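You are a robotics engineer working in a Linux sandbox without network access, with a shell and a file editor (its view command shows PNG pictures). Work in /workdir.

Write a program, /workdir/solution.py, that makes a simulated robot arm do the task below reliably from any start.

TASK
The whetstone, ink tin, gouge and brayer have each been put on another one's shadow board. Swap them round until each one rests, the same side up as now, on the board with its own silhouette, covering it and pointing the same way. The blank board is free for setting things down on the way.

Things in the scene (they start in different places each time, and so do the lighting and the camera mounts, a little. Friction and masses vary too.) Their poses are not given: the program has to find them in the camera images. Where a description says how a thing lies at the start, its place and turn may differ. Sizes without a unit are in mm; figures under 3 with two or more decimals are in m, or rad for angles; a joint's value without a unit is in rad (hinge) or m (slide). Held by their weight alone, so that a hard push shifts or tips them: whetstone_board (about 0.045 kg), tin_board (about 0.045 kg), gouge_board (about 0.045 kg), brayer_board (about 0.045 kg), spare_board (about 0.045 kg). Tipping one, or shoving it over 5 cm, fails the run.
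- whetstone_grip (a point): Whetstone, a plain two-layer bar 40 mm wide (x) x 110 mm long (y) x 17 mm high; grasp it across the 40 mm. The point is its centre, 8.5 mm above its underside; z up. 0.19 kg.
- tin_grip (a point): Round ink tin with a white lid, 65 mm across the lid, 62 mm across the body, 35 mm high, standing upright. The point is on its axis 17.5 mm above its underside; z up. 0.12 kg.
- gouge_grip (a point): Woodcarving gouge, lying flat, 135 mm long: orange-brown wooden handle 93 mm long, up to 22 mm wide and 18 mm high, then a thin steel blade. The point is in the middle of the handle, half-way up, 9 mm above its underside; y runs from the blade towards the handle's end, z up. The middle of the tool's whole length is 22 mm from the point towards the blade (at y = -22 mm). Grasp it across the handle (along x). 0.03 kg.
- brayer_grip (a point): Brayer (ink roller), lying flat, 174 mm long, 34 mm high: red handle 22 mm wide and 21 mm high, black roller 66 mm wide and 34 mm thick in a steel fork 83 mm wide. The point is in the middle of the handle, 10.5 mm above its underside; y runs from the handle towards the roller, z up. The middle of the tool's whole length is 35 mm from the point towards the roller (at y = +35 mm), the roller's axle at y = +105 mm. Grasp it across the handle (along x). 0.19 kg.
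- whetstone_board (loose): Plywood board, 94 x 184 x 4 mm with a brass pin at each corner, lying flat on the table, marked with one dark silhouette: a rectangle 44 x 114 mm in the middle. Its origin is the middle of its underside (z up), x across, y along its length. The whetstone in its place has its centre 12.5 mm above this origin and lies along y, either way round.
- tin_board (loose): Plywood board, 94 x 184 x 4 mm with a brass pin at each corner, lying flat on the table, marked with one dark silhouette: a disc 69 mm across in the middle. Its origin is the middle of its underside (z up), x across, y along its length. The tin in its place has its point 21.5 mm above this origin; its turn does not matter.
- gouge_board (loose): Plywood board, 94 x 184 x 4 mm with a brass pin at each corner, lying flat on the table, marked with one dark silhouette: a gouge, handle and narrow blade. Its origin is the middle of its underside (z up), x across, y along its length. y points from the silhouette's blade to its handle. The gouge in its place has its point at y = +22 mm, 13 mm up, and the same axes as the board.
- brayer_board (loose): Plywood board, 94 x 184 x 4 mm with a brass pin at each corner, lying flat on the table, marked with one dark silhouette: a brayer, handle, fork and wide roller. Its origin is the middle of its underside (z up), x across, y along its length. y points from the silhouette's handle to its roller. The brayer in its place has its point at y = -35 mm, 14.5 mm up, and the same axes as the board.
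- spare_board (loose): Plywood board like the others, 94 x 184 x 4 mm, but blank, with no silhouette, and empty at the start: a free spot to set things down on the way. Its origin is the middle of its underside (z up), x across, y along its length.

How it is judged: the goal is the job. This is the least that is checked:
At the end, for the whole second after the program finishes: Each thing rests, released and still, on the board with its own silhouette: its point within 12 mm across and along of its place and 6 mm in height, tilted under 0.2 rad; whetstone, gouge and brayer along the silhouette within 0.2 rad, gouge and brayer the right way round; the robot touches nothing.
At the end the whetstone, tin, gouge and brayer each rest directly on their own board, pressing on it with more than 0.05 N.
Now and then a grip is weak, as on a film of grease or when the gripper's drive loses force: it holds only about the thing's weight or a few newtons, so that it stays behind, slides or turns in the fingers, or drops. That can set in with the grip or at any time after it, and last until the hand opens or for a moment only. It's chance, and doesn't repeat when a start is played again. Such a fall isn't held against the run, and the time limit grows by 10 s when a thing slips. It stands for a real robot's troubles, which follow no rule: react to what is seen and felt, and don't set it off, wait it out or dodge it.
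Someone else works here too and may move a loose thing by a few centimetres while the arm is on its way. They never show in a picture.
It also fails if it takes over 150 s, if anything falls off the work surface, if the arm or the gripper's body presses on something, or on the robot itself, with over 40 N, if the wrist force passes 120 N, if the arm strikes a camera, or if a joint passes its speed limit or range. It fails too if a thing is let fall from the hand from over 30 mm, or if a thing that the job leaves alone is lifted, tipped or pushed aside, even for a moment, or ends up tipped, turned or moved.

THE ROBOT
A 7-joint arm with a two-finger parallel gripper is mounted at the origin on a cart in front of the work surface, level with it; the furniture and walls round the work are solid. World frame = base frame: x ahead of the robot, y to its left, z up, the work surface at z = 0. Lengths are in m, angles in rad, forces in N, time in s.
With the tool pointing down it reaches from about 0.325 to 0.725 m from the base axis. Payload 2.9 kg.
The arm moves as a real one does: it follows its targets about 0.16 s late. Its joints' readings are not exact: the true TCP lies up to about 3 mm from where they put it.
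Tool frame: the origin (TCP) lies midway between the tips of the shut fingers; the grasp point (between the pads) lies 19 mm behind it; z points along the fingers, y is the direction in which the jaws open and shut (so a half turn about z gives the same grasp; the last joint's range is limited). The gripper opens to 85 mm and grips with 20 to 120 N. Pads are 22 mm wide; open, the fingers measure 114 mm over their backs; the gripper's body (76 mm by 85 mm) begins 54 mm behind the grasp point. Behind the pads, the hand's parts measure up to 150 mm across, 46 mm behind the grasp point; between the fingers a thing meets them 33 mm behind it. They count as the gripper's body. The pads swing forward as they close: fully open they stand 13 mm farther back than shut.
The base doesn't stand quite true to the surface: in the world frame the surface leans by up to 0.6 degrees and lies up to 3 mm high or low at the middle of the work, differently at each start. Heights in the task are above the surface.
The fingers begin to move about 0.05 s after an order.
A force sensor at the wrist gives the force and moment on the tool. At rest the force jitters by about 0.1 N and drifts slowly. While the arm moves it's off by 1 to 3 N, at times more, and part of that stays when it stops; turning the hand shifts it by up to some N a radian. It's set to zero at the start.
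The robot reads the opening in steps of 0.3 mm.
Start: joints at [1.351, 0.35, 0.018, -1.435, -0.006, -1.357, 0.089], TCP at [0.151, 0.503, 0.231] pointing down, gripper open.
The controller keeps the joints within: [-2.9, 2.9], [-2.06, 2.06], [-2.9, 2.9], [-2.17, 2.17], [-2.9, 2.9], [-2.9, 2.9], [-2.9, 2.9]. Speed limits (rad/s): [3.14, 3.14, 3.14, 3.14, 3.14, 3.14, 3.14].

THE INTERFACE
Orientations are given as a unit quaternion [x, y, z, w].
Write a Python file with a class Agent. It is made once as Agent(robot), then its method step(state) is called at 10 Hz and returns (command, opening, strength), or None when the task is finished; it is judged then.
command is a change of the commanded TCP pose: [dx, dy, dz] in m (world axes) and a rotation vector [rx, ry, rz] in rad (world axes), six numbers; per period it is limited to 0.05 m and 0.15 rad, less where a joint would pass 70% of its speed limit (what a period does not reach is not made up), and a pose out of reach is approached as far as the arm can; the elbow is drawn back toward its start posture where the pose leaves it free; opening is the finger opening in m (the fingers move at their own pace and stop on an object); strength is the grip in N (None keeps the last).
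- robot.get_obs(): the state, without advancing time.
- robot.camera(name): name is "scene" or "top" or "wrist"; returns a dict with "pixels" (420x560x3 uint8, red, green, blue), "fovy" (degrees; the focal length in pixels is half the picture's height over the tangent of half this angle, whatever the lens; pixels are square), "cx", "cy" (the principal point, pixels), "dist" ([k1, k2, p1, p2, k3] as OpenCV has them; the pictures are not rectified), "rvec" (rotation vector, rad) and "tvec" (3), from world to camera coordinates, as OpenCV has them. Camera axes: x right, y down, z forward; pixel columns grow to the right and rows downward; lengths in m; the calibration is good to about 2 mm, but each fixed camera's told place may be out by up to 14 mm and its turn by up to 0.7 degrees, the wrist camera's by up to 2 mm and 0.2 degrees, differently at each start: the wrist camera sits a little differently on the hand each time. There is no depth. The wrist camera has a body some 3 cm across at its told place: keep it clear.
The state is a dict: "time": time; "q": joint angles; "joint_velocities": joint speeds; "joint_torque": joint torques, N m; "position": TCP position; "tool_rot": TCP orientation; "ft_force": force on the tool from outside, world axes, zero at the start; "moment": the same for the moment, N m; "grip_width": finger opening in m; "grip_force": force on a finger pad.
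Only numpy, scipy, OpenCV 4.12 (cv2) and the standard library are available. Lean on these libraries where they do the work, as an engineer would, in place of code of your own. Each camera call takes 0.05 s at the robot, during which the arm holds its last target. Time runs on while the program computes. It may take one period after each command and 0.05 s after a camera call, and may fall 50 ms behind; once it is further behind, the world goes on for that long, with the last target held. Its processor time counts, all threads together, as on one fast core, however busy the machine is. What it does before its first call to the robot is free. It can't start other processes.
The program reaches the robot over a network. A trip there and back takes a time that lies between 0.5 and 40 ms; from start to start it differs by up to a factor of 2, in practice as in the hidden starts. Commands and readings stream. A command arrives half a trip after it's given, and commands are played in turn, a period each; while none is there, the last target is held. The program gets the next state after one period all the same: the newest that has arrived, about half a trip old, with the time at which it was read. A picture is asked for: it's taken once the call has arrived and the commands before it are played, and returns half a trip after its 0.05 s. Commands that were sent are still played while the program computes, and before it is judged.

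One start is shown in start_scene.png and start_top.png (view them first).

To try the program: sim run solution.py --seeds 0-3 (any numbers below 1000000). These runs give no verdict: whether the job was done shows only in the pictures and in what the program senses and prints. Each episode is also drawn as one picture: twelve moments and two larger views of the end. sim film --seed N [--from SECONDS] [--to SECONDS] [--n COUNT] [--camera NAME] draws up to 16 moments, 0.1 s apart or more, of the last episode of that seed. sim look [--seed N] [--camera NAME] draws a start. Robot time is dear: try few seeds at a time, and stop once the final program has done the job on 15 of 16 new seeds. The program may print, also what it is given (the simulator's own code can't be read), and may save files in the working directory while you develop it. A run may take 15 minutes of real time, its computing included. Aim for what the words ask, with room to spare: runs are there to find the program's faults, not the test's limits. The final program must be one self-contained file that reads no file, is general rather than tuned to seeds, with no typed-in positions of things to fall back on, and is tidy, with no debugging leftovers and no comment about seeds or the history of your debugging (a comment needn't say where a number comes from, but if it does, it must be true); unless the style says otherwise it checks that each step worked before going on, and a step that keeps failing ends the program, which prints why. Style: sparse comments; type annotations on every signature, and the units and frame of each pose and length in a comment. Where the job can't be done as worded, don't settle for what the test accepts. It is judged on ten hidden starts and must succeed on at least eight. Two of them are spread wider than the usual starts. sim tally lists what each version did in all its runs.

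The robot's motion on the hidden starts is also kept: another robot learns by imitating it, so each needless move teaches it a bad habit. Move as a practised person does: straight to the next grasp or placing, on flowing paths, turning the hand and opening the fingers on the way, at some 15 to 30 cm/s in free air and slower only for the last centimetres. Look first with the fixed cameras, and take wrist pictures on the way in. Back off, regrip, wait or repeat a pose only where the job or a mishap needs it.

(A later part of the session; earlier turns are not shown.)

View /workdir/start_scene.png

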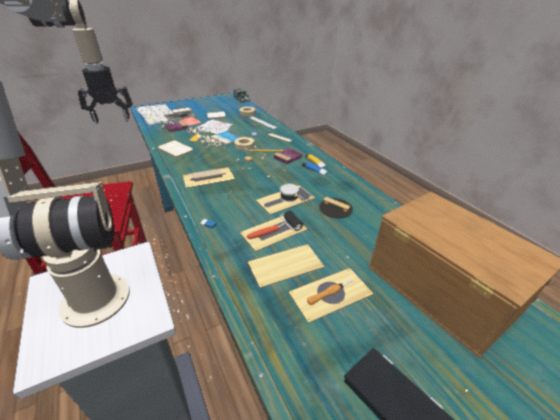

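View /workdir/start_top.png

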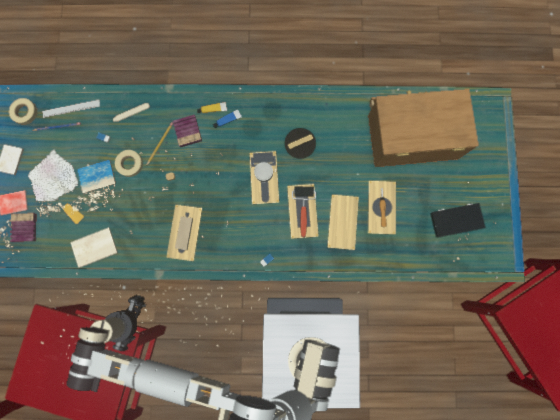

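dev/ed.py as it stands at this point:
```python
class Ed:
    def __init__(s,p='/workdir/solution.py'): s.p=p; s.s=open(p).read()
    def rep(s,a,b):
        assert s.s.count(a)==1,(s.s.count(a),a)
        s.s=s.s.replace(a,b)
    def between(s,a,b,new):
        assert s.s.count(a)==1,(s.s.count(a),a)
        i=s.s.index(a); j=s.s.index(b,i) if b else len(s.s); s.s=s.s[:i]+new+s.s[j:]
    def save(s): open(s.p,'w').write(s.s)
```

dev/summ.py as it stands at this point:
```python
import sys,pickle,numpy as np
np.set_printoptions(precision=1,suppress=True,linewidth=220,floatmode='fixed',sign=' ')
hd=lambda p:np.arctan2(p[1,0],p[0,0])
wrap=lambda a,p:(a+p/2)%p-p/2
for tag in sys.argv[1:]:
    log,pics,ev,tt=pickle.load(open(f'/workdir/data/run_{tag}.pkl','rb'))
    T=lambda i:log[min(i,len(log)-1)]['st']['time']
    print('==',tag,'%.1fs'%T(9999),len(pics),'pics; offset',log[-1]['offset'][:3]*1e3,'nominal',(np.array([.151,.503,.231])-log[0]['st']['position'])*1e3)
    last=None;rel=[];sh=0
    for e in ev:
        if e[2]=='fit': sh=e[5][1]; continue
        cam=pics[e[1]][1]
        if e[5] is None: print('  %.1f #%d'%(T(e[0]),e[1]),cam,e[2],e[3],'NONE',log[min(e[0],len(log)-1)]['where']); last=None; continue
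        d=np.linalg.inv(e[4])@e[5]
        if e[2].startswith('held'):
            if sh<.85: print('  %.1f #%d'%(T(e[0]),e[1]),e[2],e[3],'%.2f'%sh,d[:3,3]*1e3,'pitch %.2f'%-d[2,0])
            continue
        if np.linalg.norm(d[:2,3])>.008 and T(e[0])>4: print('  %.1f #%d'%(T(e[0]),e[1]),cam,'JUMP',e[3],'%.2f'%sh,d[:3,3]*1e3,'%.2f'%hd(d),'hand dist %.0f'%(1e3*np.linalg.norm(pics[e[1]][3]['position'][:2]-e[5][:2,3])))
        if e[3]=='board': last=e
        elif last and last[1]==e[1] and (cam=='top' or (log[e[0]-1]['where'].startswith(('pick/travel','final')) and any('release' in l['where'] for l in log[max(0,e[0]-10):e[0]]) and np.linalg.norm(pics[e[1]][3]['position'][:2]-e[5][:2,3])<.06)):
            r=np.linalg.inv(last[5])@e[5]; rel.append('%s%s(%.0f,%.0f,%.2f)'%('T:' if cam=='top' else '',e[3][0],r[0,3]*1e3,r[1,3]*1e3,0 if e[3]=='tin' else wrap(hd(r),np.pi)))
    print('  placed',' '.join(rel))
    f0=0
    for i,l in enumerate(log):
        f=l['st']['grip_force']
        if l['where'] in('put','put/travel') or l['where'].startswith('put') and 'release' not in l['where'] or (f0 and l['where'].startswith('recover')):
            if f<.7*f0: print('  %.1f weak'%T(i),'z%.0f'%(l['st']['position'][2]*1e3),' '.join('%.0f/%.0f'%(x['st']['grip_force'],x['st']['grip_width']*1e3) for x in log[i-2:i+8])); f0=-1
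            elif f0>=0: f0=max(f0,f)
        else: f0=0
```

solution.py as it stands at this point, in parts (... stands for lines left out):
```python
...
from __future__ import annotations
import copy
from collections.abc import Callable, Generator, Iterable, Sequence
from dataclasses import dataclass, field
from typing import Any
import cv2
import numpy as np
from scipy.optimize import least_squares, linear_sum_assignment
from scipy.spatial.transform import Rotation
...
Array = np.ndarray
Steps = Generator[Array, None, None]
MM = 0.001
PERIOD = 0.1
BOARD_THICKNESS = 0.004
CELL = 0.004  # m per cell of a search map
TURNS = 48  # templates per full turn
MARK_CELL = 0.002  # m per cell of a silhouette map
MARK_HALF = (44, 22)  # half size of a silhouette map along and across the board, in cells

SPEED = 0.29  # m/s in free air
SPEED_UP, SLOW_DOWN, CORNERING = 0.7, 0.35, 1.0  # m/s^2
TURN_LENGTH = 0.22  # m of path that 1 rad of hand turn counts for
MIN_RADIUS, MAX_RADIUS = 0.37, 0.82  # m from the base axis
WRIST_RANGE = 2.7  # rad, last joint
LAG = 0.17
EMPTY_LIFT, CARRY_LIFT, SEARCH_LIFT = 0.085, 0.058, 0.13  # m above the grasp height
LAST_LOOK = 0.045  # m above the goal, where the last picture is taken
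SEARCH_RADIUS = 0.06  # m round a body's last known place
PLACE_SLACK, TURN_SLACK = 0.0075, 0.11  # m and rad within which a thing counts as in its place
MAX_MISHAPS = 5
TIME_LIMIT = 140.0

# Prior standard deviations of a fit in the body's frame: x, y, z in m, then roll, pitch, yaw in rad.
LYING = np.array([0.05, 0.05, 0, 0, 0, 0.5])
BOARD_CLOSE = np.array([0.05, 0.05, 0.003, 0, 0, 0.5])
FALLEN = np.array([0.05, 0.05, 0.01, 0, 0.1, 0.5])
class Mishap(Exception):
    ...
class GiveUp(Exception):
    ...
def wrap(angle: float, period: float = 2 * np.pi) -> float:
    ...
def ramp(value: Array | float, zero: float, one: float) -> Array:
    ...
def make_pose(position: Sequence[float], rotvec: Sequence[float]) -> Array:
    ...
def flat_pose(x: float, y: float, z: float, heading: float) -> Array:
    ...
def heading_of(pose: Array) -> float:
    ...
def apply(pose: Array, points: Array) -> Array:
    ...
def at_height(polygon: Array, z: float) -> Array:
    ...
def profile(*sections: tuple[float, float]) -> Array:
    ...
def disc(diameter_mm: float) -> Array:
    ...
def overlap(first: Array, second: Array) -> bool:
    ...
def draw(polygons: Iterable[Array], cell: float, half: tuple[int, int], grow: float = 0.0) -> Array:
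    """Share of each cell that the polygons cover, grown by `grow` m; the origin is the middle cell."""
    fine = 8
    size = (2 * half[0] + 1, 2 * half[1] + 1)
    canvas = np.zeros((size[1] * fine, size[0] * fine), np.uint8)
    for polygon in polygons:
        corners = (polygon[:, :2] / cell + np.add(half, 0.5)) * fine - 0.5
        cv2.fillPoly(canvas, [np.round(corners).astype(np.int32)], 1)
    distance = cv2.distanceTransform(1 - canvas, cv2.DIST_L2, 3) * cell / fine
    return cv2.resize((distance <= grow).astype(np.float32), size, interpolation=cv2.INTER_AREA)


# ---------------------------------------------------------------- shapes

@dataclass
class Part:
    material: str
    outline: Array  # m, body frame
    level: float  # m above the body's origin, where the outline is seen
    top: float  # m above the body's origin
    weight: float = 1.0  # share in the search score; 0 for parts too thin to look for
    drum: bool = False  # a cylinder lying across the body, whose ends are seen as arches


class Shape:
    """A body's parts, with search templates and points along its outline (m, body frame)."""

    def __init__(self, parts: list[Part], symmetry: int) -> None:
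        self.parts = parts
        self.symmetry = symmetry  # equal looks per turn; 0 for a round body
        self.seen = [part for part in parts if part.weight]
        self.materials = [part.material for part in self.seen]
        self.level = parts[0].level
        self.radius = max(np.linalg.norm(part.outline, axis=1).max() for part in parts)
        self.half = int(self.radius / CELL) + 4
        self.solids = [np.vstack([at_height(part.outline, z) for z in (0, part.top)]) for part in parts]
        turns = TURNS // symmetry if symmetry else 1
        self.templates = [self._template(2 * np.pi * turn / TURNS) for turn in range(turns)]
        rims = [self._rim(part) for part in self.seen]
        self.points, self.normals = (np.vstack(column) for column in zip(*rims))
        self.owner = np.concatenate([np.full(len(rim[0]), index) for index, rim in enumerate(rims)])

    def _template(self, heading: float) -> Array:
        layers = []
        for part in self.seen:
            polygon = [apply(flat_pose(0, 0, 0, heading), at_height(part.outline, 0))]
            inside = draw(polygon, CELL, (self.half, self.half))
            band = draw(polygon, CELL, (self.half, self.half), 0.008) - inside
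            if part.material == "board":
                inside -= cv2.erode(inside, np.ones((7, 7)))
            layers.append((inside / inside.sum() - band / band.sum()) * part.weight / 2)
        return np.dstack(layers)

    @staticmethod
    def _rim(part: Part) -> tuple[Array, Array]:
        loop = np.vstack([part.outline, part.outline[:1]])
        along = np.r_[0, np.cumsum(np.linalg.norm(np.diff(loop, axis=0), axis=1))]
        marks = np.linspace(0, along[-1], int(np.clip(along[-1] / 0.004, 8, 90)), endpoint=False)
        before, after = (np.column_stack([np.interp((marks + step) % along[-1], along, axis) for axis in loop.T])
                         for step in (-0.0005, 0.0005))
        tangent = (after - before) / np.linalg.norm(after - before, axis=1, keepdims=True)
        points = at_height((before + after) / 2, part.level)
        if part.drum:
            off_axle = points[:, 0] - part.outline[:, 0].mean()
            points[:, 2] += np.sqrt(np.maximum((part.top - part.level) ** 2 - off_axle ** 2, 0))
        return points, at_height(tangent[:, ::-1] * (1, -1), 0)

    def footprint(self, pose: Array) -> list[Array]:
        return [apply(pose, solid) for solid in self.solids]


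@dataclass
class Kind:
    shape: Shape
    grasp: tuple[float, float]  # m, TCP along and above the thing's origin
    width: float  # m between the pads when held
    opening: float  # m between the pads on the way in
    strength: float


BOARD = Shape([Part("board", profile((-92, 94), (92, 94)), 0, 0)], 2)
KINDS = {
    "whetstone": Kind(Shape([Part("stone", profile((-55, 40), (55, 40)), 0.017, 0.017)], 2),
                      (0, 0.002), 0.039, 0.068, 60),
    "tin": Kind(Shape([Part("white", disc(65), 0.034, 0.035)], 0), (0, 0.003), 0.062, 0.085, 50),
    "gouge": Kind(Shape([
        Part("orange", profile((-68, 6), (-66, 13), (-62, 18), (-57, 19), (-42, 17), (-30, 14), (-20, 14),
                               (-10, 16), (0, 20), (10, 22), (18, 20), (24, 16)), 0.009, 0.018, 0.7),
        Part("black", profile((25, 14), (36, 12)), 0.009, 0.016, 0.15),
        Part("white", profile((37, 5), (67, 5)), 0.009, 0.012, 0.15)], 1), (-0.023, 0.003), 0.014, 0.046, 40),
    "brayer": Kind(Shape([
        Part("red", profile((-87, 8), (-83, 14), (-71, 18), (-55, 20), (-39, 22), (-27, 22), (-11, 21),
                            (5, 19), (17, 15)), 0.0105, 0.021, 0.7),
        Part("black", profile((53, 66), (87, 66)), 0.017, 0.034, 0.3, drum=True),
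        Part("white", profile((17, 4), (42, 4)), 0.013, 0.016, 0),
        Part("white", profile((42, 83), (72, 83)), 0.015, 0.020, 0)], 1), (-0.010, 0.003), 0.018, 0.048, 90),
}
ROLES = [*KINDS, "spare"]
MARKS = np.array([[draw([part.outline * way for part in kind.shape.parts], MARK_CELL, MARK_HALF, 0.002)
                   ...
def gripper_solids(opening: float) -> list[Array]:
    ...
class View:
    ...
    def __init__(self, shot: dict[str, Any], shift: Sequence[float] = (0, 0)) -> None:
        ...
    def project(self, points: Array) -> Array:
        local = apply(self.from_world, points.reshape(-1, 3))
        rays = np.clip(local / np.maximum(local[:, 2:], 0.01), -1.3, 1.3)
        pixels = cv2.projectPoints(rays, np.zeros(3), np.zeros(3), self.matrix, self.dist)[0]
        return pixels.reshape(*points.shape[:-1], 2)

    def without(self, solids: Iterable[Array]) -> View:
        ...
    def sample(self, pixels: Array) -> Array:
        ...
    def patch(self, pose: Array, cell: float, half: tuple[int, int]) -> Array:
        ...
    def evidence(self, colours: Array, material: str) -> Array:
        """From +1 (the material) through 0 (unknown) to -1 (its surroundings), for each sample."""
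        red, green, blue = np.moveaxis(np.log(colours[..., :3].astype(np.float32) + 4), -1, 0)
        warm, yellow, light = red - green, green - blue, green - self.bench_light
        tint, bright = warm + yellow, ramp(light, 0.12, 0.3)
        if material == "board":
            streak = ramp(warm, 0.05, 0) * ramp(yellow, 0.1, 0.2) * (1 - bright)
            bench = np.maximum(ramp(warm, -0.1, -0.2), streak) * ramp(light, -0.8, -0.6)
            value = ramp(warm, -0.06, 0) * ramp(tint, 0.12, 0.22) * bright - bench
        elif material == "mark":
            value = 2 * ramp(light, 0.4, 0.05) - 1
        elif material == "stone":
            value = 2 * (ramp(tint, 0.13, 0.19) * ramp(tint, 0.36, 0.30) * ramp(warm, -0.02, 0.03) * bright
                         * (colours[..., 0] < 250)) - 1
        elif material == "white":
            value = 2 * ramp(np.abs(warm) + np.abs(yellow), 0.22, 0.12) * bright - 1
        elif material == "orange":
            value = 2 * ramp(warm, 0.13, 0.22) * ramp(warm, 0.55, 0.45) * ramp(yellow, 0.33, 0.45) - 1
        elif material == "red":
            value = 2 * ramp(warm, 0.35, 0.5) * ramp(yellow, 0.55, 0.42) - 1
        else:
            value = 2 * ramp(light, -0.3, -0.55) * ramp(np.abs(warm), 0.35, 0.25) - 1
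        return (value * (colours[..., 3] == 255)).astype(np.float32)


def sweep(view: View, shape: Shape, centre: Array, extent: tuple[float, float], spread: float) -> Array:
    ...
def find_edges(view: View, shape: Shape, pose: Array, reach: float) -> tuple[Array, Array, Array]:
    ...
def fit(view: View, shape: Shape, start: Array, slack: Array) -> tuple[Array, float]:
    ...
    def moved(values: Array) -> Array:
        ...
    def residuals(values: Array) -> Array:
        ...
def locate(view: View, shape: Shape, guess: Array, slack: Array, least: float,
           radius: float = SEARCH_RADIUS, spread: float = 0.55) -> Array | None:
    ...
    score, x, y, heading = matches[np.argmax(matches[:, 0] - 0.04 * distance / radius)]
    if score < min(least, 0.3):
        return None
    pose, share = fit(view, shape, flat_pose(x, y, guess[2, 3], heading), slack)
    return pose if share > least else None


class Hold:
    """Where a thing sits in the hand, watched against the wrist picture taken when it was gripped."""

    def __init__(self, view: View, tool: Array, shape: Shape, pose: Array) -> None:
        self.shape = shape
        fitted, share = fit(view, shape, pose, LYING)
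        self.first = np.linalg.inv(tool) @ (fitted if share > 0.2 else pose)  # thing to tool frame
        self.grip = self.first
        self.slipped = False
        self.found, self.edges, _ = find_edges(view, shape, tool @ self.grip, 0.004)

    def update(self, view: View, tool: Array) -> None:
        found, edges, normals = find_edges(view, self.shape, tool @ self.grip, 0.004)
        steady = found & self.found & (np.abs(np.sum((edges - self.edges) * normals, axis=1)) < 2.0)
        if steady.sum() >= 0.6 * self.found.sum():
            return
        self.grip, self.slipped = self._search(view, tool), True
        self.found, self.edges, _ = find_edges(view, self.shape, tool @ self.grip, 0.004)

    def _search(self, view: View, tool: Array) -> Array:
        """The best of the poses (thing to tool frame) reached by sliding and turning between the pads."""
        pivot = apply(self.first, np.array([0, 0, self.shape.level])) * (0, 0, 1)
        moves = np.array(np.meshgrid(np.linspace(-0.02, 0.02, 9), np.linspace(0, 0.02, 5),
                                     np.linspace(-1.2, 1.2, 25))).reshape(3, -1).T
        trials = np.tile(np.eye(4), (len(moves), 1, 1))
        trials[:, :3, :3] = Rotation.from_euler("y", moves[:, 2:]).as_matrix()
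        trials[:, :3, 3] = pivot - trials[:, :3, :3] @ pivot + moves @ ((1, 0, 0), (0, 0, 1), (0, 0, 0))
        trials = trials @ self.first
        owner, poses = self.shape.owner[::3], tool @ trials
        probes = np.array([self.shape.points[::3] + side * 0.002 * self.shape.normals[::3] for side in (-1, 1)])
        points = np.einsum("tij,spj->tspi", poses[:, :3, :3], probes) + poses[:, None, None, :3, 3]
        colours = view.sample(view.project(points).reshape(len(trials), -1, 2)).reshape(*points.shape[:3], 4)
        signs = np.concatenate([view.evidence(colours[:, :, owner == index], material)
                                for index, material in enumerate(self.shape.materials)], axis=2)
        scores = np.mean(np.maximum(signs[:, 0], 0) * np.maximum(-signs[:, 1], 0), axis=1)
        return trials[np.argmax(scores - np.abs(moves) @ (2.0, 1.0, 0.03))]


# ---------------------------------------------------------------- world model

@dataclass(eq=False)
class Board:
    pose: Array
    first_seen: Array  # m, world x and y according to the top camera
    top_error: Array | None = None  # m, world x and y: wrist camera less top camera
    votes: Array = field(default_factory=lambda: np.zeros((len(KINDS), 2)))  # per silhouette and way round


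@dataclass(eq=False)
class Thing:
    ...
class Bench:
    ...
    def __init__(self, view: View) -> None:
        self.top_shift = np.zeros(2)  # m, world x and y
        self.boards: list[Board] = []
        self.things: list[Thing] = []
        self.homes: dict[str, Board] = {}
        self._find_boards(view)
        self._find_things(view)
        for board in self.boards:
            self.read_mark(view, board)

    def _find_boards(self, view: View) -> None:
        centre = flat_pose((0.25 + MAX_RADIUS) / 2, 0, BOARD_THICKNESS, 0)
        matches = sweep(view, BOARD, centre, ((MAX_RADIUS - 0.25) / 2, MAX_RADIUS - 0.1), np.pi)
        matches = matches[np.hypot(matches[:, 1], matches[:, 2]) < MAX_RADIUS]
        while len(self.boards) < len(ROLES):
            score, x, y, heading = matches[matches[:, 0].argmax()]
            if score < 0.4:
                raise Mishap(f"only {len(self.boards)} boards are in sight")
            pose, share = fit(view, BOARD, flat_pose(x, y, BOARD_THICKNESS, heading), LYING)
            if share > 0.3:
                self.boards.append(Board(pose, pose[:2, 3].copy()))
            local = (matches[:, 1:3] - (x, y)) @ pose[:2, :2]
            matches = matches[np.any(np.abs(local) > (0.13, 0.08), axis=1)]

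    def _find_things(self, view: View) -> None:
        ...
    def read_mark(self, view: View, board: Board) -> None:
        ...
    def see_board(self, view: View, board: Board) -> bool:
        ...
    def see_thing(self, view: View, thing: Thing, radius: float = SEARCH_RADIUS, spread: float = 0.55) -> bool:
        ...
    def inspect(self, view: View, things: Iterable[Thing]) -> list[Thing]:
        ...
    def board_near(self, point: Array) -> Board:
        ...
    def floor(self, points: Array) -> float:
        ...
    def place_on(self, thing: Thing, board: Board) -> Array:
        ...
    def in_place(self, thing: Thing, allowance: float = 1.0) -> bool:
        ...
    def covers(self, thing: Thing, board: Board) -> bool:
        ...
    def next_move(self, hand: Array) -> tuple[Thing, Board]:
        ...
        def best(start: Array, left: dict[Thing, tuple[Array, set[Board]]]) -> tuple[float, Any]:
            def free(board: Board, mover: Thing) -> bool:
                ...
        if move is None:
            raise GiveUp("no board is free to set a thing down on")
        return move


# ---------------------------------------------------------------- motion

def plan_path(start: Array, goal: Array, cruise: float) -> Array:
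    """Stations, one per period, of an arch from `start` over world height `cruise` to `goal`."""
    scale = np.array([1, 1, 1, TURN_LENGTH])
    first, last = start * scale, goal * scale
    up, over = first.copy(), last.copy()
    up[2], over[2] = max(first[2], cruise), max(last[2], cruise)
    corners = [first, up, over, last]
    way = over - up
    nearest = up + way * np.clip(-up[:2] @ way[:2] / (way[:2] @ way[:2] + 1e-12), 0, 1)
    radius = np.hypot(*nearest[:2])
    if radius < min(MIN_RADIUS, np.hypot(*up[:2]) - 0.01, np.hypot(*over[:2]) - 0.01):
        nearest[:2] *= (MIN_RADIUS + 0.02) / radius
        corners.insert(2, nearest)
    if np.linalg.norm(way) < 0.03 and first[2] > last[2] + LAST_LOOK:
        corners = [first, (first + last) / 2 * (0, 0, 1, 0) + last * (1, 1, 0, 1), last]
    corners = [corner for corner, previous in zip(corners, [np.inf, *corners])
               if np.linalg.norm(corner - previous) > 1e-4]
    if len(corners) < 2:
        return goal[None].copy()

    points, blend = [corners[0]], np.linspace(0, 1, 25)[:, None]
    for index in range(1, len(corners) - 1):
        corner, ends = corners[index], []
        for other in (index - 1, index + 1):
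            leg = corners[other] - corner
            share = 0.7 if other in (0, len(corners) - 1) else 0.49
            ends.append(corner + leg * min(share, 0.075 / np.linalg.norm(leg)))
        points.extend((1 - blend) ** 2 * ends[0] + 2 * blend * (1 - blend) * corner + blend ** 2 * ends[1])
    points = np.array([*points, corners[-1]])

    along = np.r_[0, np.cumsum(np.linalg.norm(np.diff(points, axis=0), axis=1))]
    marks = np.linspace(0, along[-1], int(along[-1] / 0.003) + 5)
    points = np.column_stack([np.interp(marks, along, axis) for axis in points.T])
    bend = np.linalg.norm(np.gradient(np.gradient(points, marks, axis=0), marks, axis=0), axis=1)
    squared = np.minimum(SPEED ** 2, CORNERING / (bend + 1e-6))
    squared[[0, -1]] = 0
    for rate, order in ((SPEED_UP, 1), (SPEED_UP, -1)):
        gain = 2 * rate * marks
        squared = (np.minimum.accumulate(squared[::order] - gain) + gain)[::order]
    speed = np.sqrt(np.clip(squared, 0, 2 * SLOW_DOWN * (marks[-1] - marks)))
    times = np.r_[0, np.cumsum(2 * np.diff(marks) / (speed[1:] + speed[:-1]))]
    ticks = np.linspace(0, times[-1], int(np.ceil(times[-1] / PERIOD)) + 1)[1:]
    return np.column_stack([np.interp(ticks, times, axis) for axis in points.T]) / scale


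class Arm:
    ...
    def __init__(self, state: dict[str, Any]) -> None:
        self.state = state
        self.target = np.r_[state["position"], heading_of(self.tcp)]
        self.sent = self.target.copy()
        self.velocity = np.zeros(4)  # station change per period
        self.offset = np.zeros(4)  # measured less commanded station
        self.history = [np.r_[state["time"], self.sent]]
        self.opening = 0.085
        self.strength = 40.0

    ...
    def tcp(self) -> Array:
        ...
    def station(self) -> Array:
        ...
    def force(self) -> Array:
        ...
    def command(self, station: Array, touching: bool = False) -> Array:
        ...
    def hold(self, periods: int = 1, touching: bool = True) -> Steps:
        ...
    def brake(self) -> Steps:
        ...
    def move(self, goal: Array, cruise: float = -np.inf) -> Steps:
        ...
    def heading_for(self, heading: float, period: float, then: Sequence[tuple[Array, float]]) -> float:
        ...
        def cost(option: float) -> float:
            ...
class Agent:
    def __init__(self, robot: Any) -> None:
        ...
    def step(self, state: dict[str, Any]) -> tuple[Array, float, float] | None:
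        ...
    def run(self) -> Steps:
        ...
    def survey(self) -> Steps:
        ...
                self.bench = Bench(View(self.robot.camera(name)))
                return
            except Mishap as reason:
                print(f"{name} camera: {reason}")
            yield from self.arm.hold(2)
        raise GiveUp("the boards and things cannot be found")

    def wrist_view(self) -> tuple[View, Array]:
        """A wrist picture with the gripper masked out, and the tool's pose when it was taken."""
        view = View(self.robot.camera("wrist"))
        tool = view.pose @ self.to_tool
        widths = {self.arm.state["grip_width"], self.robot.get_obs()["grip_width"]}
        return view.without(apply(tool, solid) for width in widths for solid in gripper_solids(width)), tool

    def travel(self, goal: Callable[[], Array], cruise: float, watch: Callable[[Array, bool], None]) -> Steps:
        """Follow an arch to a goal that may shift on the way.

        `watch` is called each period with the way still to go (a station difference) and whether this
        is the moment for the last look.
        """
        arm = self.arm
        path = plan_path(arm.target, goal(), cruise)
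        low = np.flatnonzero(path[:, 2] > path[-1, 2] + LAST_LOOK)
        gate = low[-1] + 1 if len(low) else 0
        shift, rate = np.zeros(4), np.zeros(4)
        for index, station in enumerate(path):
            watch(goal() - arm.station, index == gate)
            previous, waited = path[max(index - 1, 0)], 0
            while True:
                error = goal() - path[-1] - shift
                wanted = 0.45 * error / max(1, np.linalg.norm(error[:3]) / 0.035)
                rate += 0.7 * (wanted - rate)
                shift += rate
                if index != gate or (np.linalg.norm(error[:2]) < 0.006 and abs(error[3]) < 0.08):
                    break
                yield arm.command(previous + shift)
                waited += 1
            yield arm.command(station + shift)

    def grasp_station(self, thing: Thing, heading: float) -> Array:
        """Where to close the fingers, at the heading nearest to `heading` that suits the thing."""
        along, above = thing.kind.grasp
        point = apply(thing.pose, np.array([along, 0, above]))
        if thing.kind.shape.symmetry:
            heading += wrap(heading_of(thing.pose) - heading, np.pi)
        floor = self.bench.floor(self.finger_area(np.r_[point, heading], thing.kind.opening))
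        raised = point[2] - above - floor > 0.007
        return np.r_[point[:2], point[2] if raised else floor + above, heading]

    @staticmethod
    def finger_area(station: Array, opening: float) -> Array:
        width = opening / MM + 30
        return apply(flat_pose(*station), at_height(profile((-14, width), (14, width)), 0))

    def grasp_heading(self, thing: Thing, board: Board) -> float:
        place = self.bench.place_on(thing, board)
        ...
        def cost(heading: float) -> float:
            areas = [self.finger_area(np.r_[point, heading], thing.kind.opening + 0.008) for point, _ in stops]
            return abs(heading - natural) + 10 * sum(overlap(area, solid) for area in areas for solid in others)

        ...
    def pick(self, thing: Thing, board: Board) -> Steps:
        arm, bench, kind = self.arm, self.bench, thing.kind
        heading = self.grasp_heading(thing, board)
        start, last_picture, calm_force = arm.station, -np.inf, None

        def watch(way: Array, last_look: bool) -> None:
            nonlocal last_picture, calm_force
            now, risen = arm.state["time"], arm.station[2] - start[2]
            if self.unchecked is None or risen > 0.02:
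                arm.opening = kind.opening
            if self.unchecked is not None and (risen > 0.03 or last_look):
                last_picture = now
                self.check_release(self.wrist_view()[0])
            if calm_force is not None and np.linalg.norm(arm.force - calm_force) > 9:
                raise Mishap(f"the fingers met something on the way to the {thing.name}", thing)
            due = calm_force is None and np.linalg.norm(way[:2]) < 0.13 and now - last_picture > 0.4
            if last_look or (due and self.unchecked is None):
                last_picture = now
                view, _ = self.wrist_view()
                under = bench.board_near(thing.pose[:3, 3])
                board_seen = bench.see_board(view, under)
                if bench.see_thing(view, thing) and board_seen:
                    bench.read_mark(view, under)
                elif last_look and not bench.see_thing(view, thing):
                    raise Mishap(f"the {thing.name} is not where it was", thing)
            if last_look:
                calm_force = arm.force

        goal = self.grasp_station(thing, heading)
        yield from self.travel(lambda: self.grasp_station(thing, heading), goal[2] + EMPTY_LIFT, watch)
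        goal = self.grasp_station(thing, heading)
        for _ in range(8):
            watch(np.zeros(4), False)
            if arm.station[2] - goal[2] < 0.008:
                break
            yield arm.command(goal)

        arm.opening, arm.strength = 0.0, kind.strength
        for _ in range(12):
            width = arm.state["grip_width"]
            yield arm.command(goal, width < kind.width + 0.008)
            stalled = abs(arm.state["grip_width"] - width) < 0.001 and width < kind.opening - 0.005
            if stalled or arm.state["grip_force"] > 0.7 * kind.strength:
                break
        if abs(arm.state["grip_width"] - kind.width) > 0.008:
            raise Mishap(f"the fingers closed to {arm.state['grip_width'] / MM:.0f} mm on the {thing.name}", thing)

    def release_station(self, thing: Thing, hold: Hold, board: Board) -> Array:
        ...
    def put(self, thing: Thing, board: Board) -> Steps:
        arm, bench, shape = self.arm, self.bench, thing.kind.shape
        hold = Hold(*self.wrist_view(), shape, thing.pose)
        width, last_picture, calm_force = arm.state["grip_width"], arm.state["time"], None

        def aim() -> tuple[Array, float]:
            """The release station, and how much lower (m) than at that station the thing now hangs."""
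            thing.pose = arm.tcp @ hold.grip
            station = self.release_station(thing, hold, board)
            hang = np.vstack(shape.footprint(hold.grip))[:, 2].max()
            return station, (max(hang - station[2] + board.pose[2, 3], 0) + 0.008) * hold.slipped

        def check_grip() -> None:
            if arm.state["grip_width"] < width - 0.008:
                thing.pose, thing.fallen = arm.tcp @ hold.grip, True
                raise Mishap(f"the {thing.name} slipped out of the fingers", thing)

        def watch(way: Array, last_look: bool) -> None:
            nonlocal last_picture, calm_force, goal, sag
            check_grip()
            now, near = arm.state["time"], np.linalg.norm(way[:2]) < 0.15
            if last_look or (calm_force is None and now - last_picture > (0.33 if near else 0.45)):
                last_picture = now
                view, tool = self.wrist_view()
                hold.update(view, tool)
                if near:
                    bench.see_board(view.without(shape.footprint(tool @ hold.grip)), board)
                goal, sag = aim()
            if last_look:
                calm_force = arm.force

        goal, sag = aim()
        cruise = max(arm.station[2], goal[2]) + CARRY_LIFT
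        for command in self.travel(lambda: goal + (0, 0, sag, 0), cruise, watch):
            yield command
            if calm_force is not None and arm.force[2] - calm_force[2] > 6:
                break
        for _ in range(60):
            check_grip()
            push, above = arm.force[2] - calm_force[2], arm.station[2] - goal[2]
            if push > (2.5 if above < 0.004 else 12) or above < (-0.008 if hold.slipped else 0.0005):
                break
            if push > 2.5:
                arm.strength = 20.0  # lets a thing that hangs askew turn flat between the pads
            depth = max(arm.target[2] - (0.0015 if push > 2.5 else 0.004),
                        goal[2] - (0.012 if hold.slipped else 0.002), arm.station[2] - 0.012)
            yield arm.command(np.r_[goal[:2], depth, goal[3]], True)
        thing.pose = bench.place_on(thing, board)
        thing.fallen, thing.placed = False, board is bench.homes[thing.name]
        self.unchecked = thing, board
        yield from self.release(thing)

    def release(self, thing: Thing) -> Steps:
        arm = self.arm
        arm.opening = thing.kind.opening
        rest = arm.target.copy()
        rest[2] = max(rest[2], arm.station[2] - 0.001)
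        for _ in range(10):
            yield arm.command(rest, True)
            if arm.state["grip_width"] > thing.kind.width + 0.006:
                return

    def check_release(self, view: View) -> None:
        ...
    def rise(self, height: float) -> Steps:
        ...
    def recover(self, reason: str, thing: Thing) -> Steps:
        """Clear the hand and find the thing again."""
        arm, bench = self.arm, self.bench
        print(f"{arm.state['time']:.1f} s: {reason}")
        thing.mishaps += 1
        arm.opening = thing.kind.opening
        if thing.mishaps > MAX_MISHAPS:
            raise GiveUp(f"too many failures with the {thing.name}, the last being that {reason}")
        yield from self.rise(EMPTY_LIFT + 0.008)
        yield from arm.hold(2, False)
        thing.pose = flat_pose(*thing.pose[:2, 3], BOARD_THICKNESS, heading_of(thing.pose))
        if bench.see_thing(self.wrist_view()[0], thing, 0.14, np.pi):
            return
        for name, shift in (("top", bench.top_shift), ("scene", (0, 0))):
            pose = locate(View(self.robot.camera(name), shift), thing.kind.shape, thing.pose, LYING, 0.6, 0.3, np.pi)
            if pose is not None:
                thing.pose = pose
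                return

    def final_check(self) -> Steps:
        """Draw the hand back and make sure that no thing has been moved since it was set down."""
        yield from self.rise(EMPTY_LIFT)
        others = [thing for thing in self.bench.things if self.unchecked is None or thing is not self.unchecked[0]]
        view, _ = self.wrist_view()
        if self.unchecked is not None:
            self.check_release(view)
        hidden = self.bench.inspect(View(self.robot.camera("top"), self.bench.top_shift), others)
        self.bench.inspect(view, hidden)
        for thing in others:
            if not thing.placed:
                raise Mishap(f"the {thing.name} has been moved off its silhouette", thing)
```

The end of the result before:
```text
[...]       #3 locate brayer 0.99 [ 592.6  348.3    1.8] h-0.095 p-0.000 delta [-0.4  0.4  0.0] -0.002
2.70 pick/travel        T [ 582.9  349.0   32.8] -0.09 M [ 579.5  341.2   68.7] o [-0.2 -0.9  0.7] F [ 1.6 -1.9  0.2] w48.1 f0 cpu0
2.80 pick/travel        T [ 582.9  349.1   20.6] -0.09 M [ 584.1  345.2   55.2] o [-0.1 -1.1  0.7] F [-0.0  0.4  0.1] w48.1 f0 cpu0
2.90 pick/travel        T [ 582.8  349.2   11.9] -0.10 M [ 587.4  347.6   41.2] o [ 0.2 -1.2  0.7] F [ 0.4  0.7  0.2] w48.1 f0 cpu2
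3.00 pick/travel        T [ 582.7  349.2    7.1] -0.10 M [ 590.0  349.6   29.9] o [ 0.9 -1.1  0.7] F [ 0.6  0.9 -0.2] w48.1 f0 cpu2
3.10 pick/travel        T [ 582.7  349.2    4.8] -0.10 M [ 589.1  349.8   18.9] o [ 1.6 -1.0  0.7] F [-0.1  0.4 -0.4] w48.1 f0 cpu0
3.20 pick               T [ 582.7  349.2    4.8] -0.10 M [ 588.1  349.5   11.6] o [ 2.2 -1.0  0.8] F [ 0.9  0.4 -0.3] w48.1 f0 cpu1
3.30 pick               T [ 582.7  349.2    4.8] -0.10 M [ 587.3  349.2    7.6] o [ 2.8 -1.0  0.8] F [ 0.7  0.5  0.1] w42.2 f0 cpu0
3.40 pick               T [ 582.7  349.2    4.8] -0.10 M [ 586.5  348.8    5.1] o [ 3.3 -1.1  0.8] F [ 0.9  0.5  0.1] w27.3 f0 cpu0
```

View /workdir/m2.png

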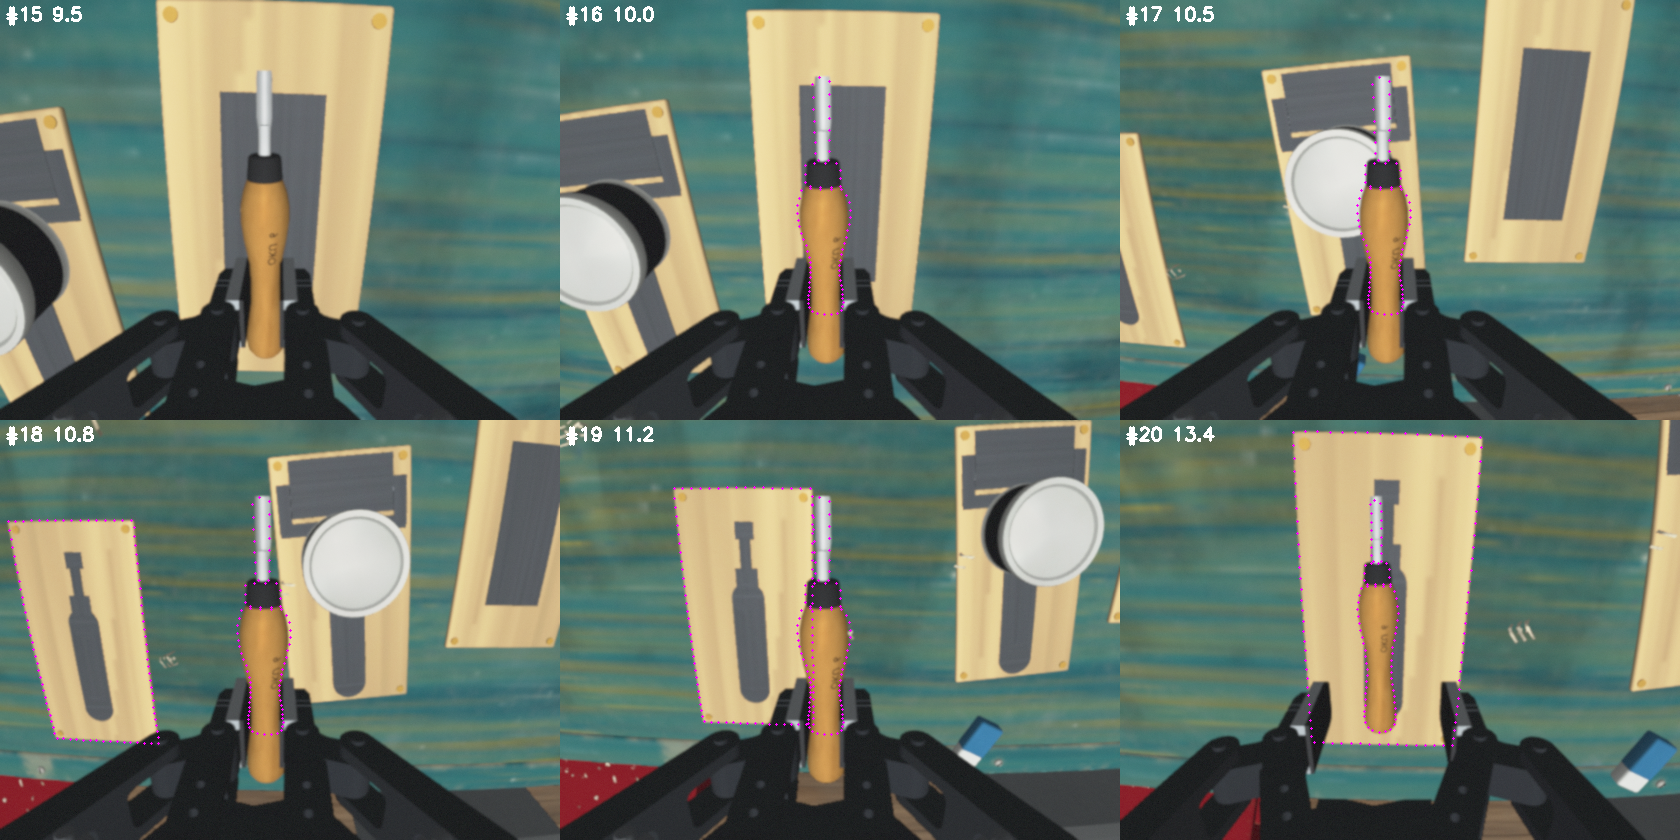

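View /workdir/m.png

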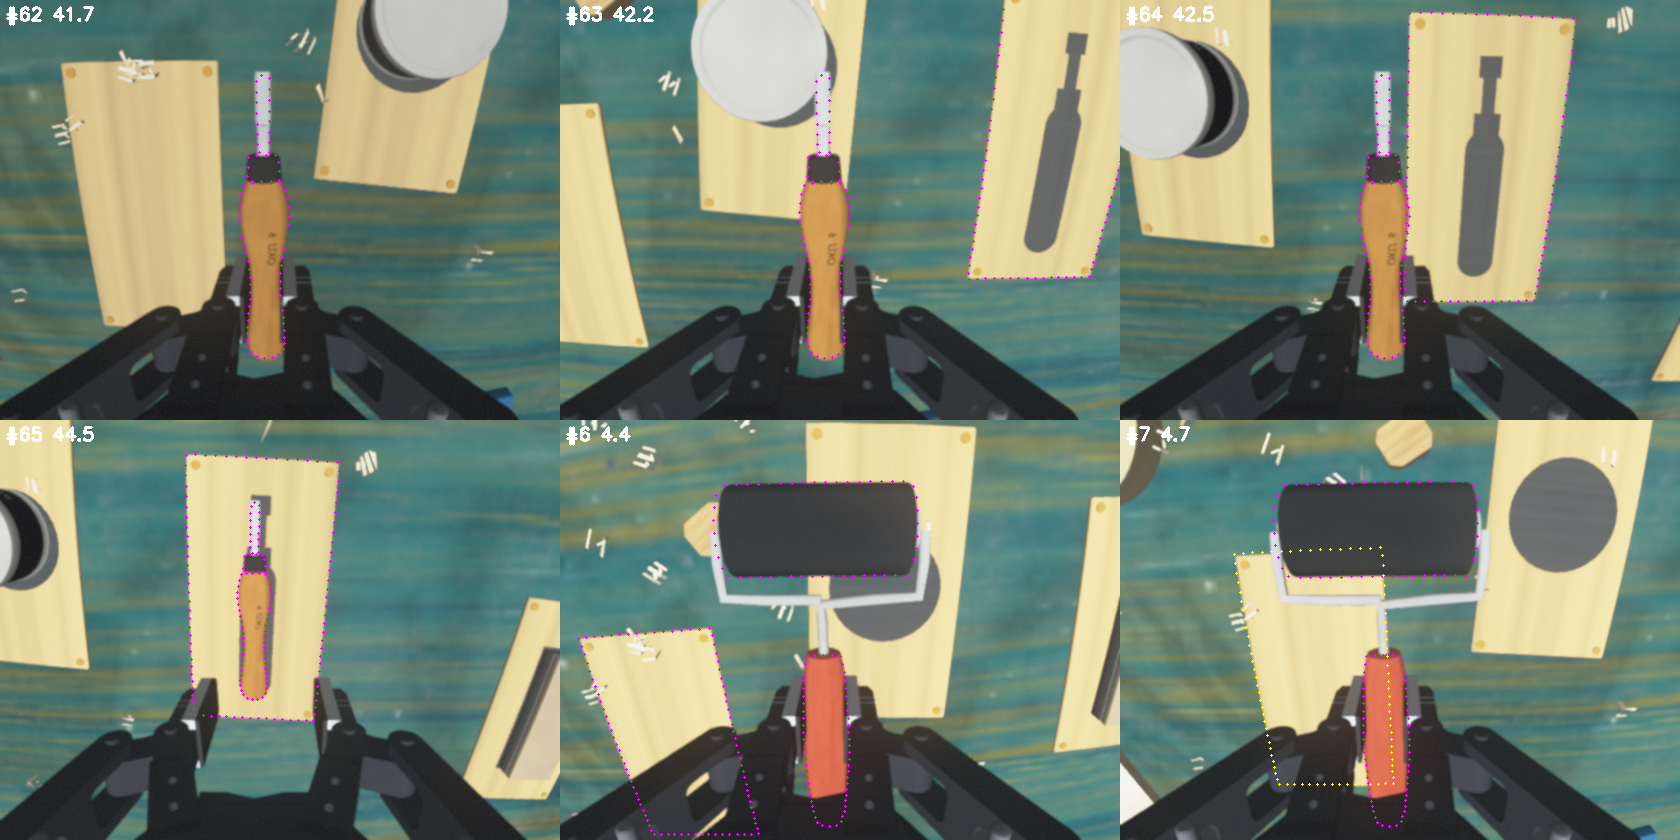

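```bash
cd /workdir; python3 - <<'E'
import sys;sys.path.insert(0,'dev')
from ed import Ed
e=Ed()
e.rep("(0, 0.002), 0.039,","(0, 0.003), 0.039,"); e.rep("(0, 0.003), 0.062,","(0, 0.004), 0.062,")
e.rep("(-0.023, 0.003)","(-0.023, 0.0045)"); e.rep("(-0.010, 0.003)","(-0.010, 0.005)")
e.rep("LAG = 0.17\n","LAG = 0.17\nFIRST_TARGET = np.array([0.151, 0.503, 0.231])  # m, world: the TCP's stated start, which its reading misses a little\n")
e.rep("PLACE_SLACK, TURN_SLACK = 0.0075, 0.11","PLACE_SLACK, TURN_SLACK = 0.007, 0.1")
e.rep("""        self.offset = np.zeros(4)  # measured less commanded station""","""        self.offset = np.r_[np.clip(FIRST_TARGET - self.sent[:3], -0.008, 0.008), 0]  # measured less sent station""")
# hold
e.between("class Hold:","# ---------------------------------------------------------------- world model",'''class Hold:
    """Where a thing sits in the hand, watched against the wrist picture taken when it was gripped."""

    def __init__(self, view: View, tool: Array, shape: Shape, pose: Array) -> None:
        self.shape = shape
        seen = locate(view, shape, pose, LYING, 0.3, 0.04, 0.3)
        self.first = np.linalg.inv(tool) @ (pose if seen is None else seen)  # thing to tool frame
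        self.grip = self.first
        self.slipped = False
        self.found, self.edges, _ = find_edges(view, shape, tool @ self.grip, 0.004)

    def update(self, view: View, tool: Array) -> None:
        found, edges, normals = find_edges(view, self.shape, tool @ self.grip, 0.004)
        steady = found & self.found & (np.abs(np.sum((edges - self.edges) * normals, axis=1)) < 2.0)
        if steady.sum() >= 0.65 * self.found.sum():
            return
        coarse = self._search(view, tool, np.mgrid[-0.015:0.021:0.005, 0:0.021:0.005, -1.2:1.21:0.12])
        fine = np.mgrid[-0.004:0.005:0.002, -0.004:0.005:0.002, -0.12:0.13:0.04]
        best = self._search(view, tool, fine + coarse[:, None, None, None])
        self.grip, self.slipped = self._grips(best[None])[0], True
        self.found, self.edges, _ = find_edges(view, self.shape, tool @ self.grip, 0.004)

    def _grips(self, slips: Array) -> Array:
        """Poses (thing to tool frame) after slips [along tool x, along tool z, turn between the pads]."""
        pivot = apply(self.first, np.array([0, 0, self.shape.level])) * (0, 0, 1)
        moves = np.tile(np.eye(4), (len(slips), 1, 1))
        moves[:, :3, :3] = Rotation.from_euler("y", slips[:, 2:]).as_matrix()
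        moves[:, :3, 3] = pivot - moves[:, :3, :3] @ pivot + slips @ ((1, 0, 0), (0, 0, 1), (0, 0, 0))
        return moves @ self.first

    def _search(self, view: View, tool: Array, grid: Array) -> Array:
        """The slip of the grid that best explains the picture, small slips being preferred."""
        slips = grid.reshape(3, -1).T
        owner, poses = self.shape.owner[::2], tool @ self._grips(slips)
        probes = np.array([self.shape.points[::2] + side * 0.002 * self.shape.normals[::2] for side in (-1, 1)])
        points = np.einsum("tij,spj->tspi", poses[:, :3, :3], probes) + poses[:, None, None, :3, 3]
        colours = view.sample(view.project(points).reshape(len(slips), -1, 2)).reshape(*points.shape[:3], 4)
        signs = np.concatenate([view.evidence(colours[:, :, owner == index], material)
                                for index, material in enumerate(self.shape.materials)], axis=2)
        scores = np.mean(np.maximum(signs[:, 0], 0) * np.maximum(-signs[:, 1], 0), axis=1)
        return slips[np.argmax(scores - np.abs(slips) @ (4.0, 2.0, 0.1))]


''')
e.rep('''        pixels = cv2.projectPoints(rays, np.zeros(3), np.zeros(3), self.matrix, self.dist)[0]''','''        pixels = cv2.projectPoints(rays, np.zeros(3), np.zeros(3), self.matrix, self.dist)[0]''')
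# chest
e.rep('''        elif material == "mark":''','''        elif material == "chest":
            value = 2 * ramp(warm, 0.12, 0.18) * ramp(tint, 0.46, 0.54) - 1
        elif material == "mark":''')
e.rep('''        self._find_boards(view)
''','''        self.chests = self._find_chests(view)
        self._find_boards(view)
''')
e.rep('''    def _find_boards(self''','''    @staticmethod
    def _find_chests(view: View) -> list[Array]:
        """Outlines (m, world x and y, with a margin) of wooden chests, which stand as high as the wrist camera."""
        centre, half = np.array([0.62, 0]), (55, 170)
        mask = (view.evidence(view.patch(flat_pose(*centre, 0, 0), CELL, half), "chest") > 0).astype(np.uint8)
        mask = cv2.morphologyEx(cv2.medianBlur(mask, 5), cv2.MORPH_OPEN, np.ones((13, 13), np.uint8))
        outlines = cv2.findContours(cv2.dilate(mask, np.ones((9, 9), np.uint8)), cv2.RETR_EXTERNAL,
                                    cv2.CHAIN_APPROX_SIMPLE)[0]
        return [(cv2.convexHull(outline)[:, 0] - half) * CELL + centre for outline in outlines]

    def meets_chest(self, points: Array) -> bool:
        return any(overlap(points, chest + self.top_shift) for chest in self.chests)

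    def _find_boards(self''')
e.rep('''def plan_path(start: Array, goal: Array, cruise: float) -> Array:
    """Stations, one per period, of an arch from `start` over world height `cruise` to `goal`."""''',
'''def plan_path(start: Array, goal: Array, cruise: float, bow: float = 0.0) -> Array:
    """Stations, one per period, of an arch from `start` over world z = `cruise` to `goal`.

    The middle of the arch is drawn `bow` m towards the base.
    """''')
e.rep('''    if radius < min(MIN_RADIUS''','''    if bow:
        middle = (up + over) / 2
        middle[:2] *= 1 - bow / np.hypot(*middle[:2])
        corners.insert(2, middle)
    elif radius < min(MIN_RADIUS''')
e.rep('''    def wrist_view(self) -> tuple[View, Array]:
        """A wrist picture with the gripper masked out, and the tool's pose when it was taken."""
        view = View(self.robot.camera("wrist"))
        tool = view.pose @ self.to_tool
        widths = {self.arm.state["grip_width"], self.robot.get_obs()["grip_width"]}
        return view.without(apply(tool, solid) for width in widths for solid in gripper_solids(width)), tool
''','''    def wrist_view(self) -> tuple[View, Array]:
        """A wrist picture, and the tool's pose when it was taken."""
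        view = View(self.robot.camera("wrist"))
        return view, view.pose @ self.to_tool

    def past_gripper(self, view: View, tool: Array) -> View:
        return view.without(apply(tool, solid) for solid in gripper_solids(self.robot.get_obs()["grip_width"]))

    def look(self) -> View:
        return self.past_gripper(*self.wrist_view())

    def camera_area(self, station: Array) -> Array:
        """World outline of the wrist camera's body with the hand at the station."""
        mount = np.linalg.inv(self.to_tool)[:2, 3] * (1, -1)
        return apply(flat_pose(*station), at_height(disc(34)[::4] + mount, 0))
''')
e.rep("self.check_release(self.wrist_view()[0])","self.check_release(self.look())")
e.rep("                view, _ = self.wrist_view()\n                under","                view = self.look()\n                under")
e.rep("bench.see_thing(self.wrist_view()[0], thing","bench.see_thing(self.look(), thing")
e.rep("        view, _ = self.wrist_view()\n","        view = self.look()\n")
e.rep("bench.see_board(view.without(shape","bench.see_board(self.past_gripper(view, tool).without(shape")
e.rep('''    def travel(self, goal: Callable[[], Array], cruise: float, watch: Callable[[Array, bool], None]) -> Steps:''',
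'''    def route(self, goal: Array, cruise: float, load: list[Array]) -> Array:
        """The straightest arch that keeps the camera and the load (world points, as held now) off the chests."""
        to_hand = np.linalg.inv(flat_pose(*self.arm.station))
        options = []
        for bow in (0, 0.04, 0.08, 0.12):
            path = plan_path(self.arm.target, goal, cruise, bow)
            hits = sum(self.bench.meets_chest(area) for station in path for area in (
                self.camera_area(station), *(apply(flat_pose(*station) @ to_hand, solid) for solid in load)))
            if not hits:
                return path
            options.append((hits, path))
        return min(options, key=lambda option: option[0])[1]

    def travel(self, goal: Callable[[], Array], path: Array, watch: Callable[[Array, bool], None]) -> Steps:''')
e.rep('"""Follow an arch to a goal that','"""Follow the path to a goal that')
e.rep("        path = plan_path(arm.target, goal(), cruise)\n","")
e.between("    def grasp_station","    @staticmethod\n    def finger_area",'''    def grasp_station(self, thing: Thing, board: Board, heading: float) -> Array:
        """Where to close the fingers, at the heading nearest to `heading` that suits the thing."""
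        along, above = thing.kind.grasp
        point = apply(thing.pose, np.array([along, 0, above]))
        if thing.kind.shape.symmetry:
            heading += wrap(heading_of(thing.pose) - heading, np.pi)
            onward = self.bench.place_on(thing, board) @ np.linalg.inv(thing.pose)
            for _ in range(6):
                camera = self.camera_area(np.r_[point, heading])
                if self.bench.meets_chest(camera) or self.bench.meets_chest(apply(onward, camera)):
                    point[:2] -= 0.005 * np.array([np.cos(heading), np.sin(heading)])
        floor = self.bench.floor(self.finger_area(np.r_[point, heading], thing.kind.opening))
        raised = point[2] - above - floor > 0.007
        return np.r_[point[:2], point[2] if raised else floor + above, heading]

''')
e.rep('''            areas = [self.finger_area(np.r_[point, heading], thing.kind.opening + 0.008) for point, _ in stops]
            return abs(heading - natural) + 10 * sum(overlap(area, solid) for area in areas for solid in others)
''','''            stations = [np.r_[point, heading] for point, _ in stops]
            knocks = sum(overlap(self.finger_area(station, thing.kind.opening + 0.008), solid)
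                         for station in stations for solid in others)
            strikes = sum(self.bench.meets_chest(self.camera_area(station)) for station in stations)
            return abs(heading - natural) + 10 * knocks + 30 * strikes
''')
e.rep('''        goal = self.grasp_station(thing, heading)
        yield from self.travel(lambda: self.grasp_station(thing, heading), goal[2] + EMPTY_LIFT, watch)
        goal = self.grasp_station(thing, heading)
''','''        goal = self.grasp_station(thing, board, heading)
        yield from self.travel(lambda: goal, self.route(goal, goal[2] + EMPTY_LIFT, []), watch)
''')
e.rep("            nonlocal last_picture, calm_force\n","            nonlocal last_picture, calm_force, goal\n")
e.rep('''                if bench.see_thing(view, thing) and board_seen:
                    bench.read_mark(view, under)
                elif last_look and not bench.see_thing(view, thing):
                    raise Mishap(f"the {thing.name} is not where it was", thing)
''','''                thing_seen = bench.see_thing(view, thing)
                if last_look and not thing_seen:
                    raise Mishap(f"the {thing.name} is not where it was", thing)
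                if board_seen and thing_seen:
                    bench.read_mark(view, under)
                goal = self.grasp_station(thing, board, heading)
''')
e.rep('''        cruise = max(arm.station[2], goal[2]) + CARRY_LIFT
        for command in self.travel(lambda: goal + (0, 0, sag, 0), cruise, watch):''','''        path = self.route(goal, max(arm.station[2], goal[2]) + CARRY_LIFT, shape.footprint(thing.pose))
        for command in self.travel(lambda: goal + (0, 0, sag, 0), path, watch):''')
e.rep("(-0.008 if hold.slipped else 0.0005)","(-0.008 if hold.slipped else 0.0015)")
e.rep("(0.012 if hold.slipped else 0.002)","(0.012 if hold.slipped else 0.0005)")
e.rep("rest[2] = max(rest[2], arm.station[2] - 0.001)","rest[2] = max(rest[2], arm.station[2] - 0.0005)")
e.save()
t=Ed('dev/summ.py'); t.rep("and T(e[0])>4:","and (e[1]>2 or e[3]!='board'):"); t.save()
E
cat > dev/t_hold.py <<'E'
import sys;sys.path.insert(0,'.')
import solution as S, numpy as np, cv2, pickle,time
np.set_printoptions(precision=1,suppress=True)
for tag in sys.argv[1:]:
    log,pics,ev,tt=pickle.load(open(f'data/run_{tag}.pkl','rb'))
    for p in pics:
        if p[2]['pixels'].ndim!=3: p[2]['pixels']=cv2.imdecode(p[2]['pixels'],1)
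    b=S.Bench(S.View(pics[1][2])); print(tag,[(c.min(0)*1e3,c.max(0)*1e3) for c in b.chests])
    prev=-5
    for e in ev:
        if not e[2].startswith('held'): continue
        k=e[1]; sh=S.KINDS[e[3]].shape
        if k!=prev+1:
            v=S.View(pics[k-1][2]); tool=v.pose@tt
            vk=S.View(pics[k][2]); g=np.linalg.inv(vk.pose@tt)@e[4]
            h=S.Hold(v,tool,sh,tool@g); print('\n',e[3],k,'n',h.found.sum(),(np.linalg.inv(g)@h.first)[:3,3]*1e3,end=': ')
        prev=k; v=S.View(pics[k][2]); tool=v.pose@tt
        f,ed,n=S.find_edges(v,sh,tool@h.grip,.004); r=(f&h.found&(abs(((ed-h.edges)*n).sum(1))<2)).sum()/h.found.sum()
        t=time.process_time();h.update(v,tool);t=time.process_time()-t; d=np.linalg.inv(h.first)@h.grip
        print('%.2f'%r,(d[:3,3]*1e3,'%.2f'%-d[2,0],'%.0fms'%(t*1e3)) if r<.65 else '',end=' ')
    print()
E
python3 dev/t_hold.py 7989 4816 9130
```

```text
7989 [(array([ 664., -600.]), array([ 840., -192.]))]

 whetstone 5 n 75 [-0.  0.  0.]: 1.00  1.00  1.00  0.99  0.99  1.00  1.00  
 brayer 16 n 100 [-0.   0.2  0. ]: 1.00  1.00  1.00  
 tin 23 n 50 [-0.1 -0.1  0. ]: 1.00  0.98  1.00  
 gouge 30 n 82 [-0.1 -0.2  0. ]: 1.00  0.99  1.00  
 whetstone 37 n 75 [ 0.1 -0.   0. ]: 1.00  1.00  1.00  
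4816 [(array([ 652., -616.]), array([ 840., -208.]))]

 whetstone 6 n 75 [ 0.  -0.1  0. ]: 1.00  0.99  1.00  0.97  1.00  1.00  
 gouge 16 n 82 [-0.2 -0.1 -0. ]: 0.68  0.70  0.72  0.71  
 whetstone 24 n 75 [ 0.   0.1 -0. ]: 0.40 (array([ 0.7, -0. , -3. ]), '-0.04', '120ms') 
 whetstone 30 n 75 [0.1 0.  0. ]: 0.99  1.00  1.00  1.00  
 tin 38 n 50 [-0.1 -0.1  0. ]: 1.00  1.00  1.00  1.00  1.00  
 brayer 47 n 100 [-0.   0.2  0. ]: 1.00  1.00  0.98  1.00  1.00  1.00  
 tin 57 n 50 [-0.1 -0.1 -0. ]: 1.00  1.00  1.00  
 tin 66 n 50 [-0.1 -0.1  0. ]: 1.00  1.00  
9130 [(array([ 636., -592.]), array([ 840., -192.]))]

 brayer 5 n 95 [-0.   0.3  0. ]: 1.00  1.00  1.00  
 tin 12 n 50 [-0.  -0.2 -0. ]: 1.00  1.00  1.00  1.00  1.00  1.00  
 brayer 27 n 98 [0.4 0.1 0. ]: 1.00  0.99  1.00  1.00  1.00  1.00  1.00  
 gouge 38 n 82 [-0.5 -0.3  0. ]: 1.00  1.00  0.99  1.00  1.00  1.00  
 whetstone 48 n 62 [ 6.4  0.1 -0. ]: 1.00  0.98  1.00  
 gouge 55 n 82 [-0.1  0.1 -0. ]: 0.35 (array([ 0.4, -0. , -7.2]), '-0.04', '119ms') 
 gouge 61 n 82 [0.2 0.  0. ]: 0.99  1.00  0.96  1.00
```

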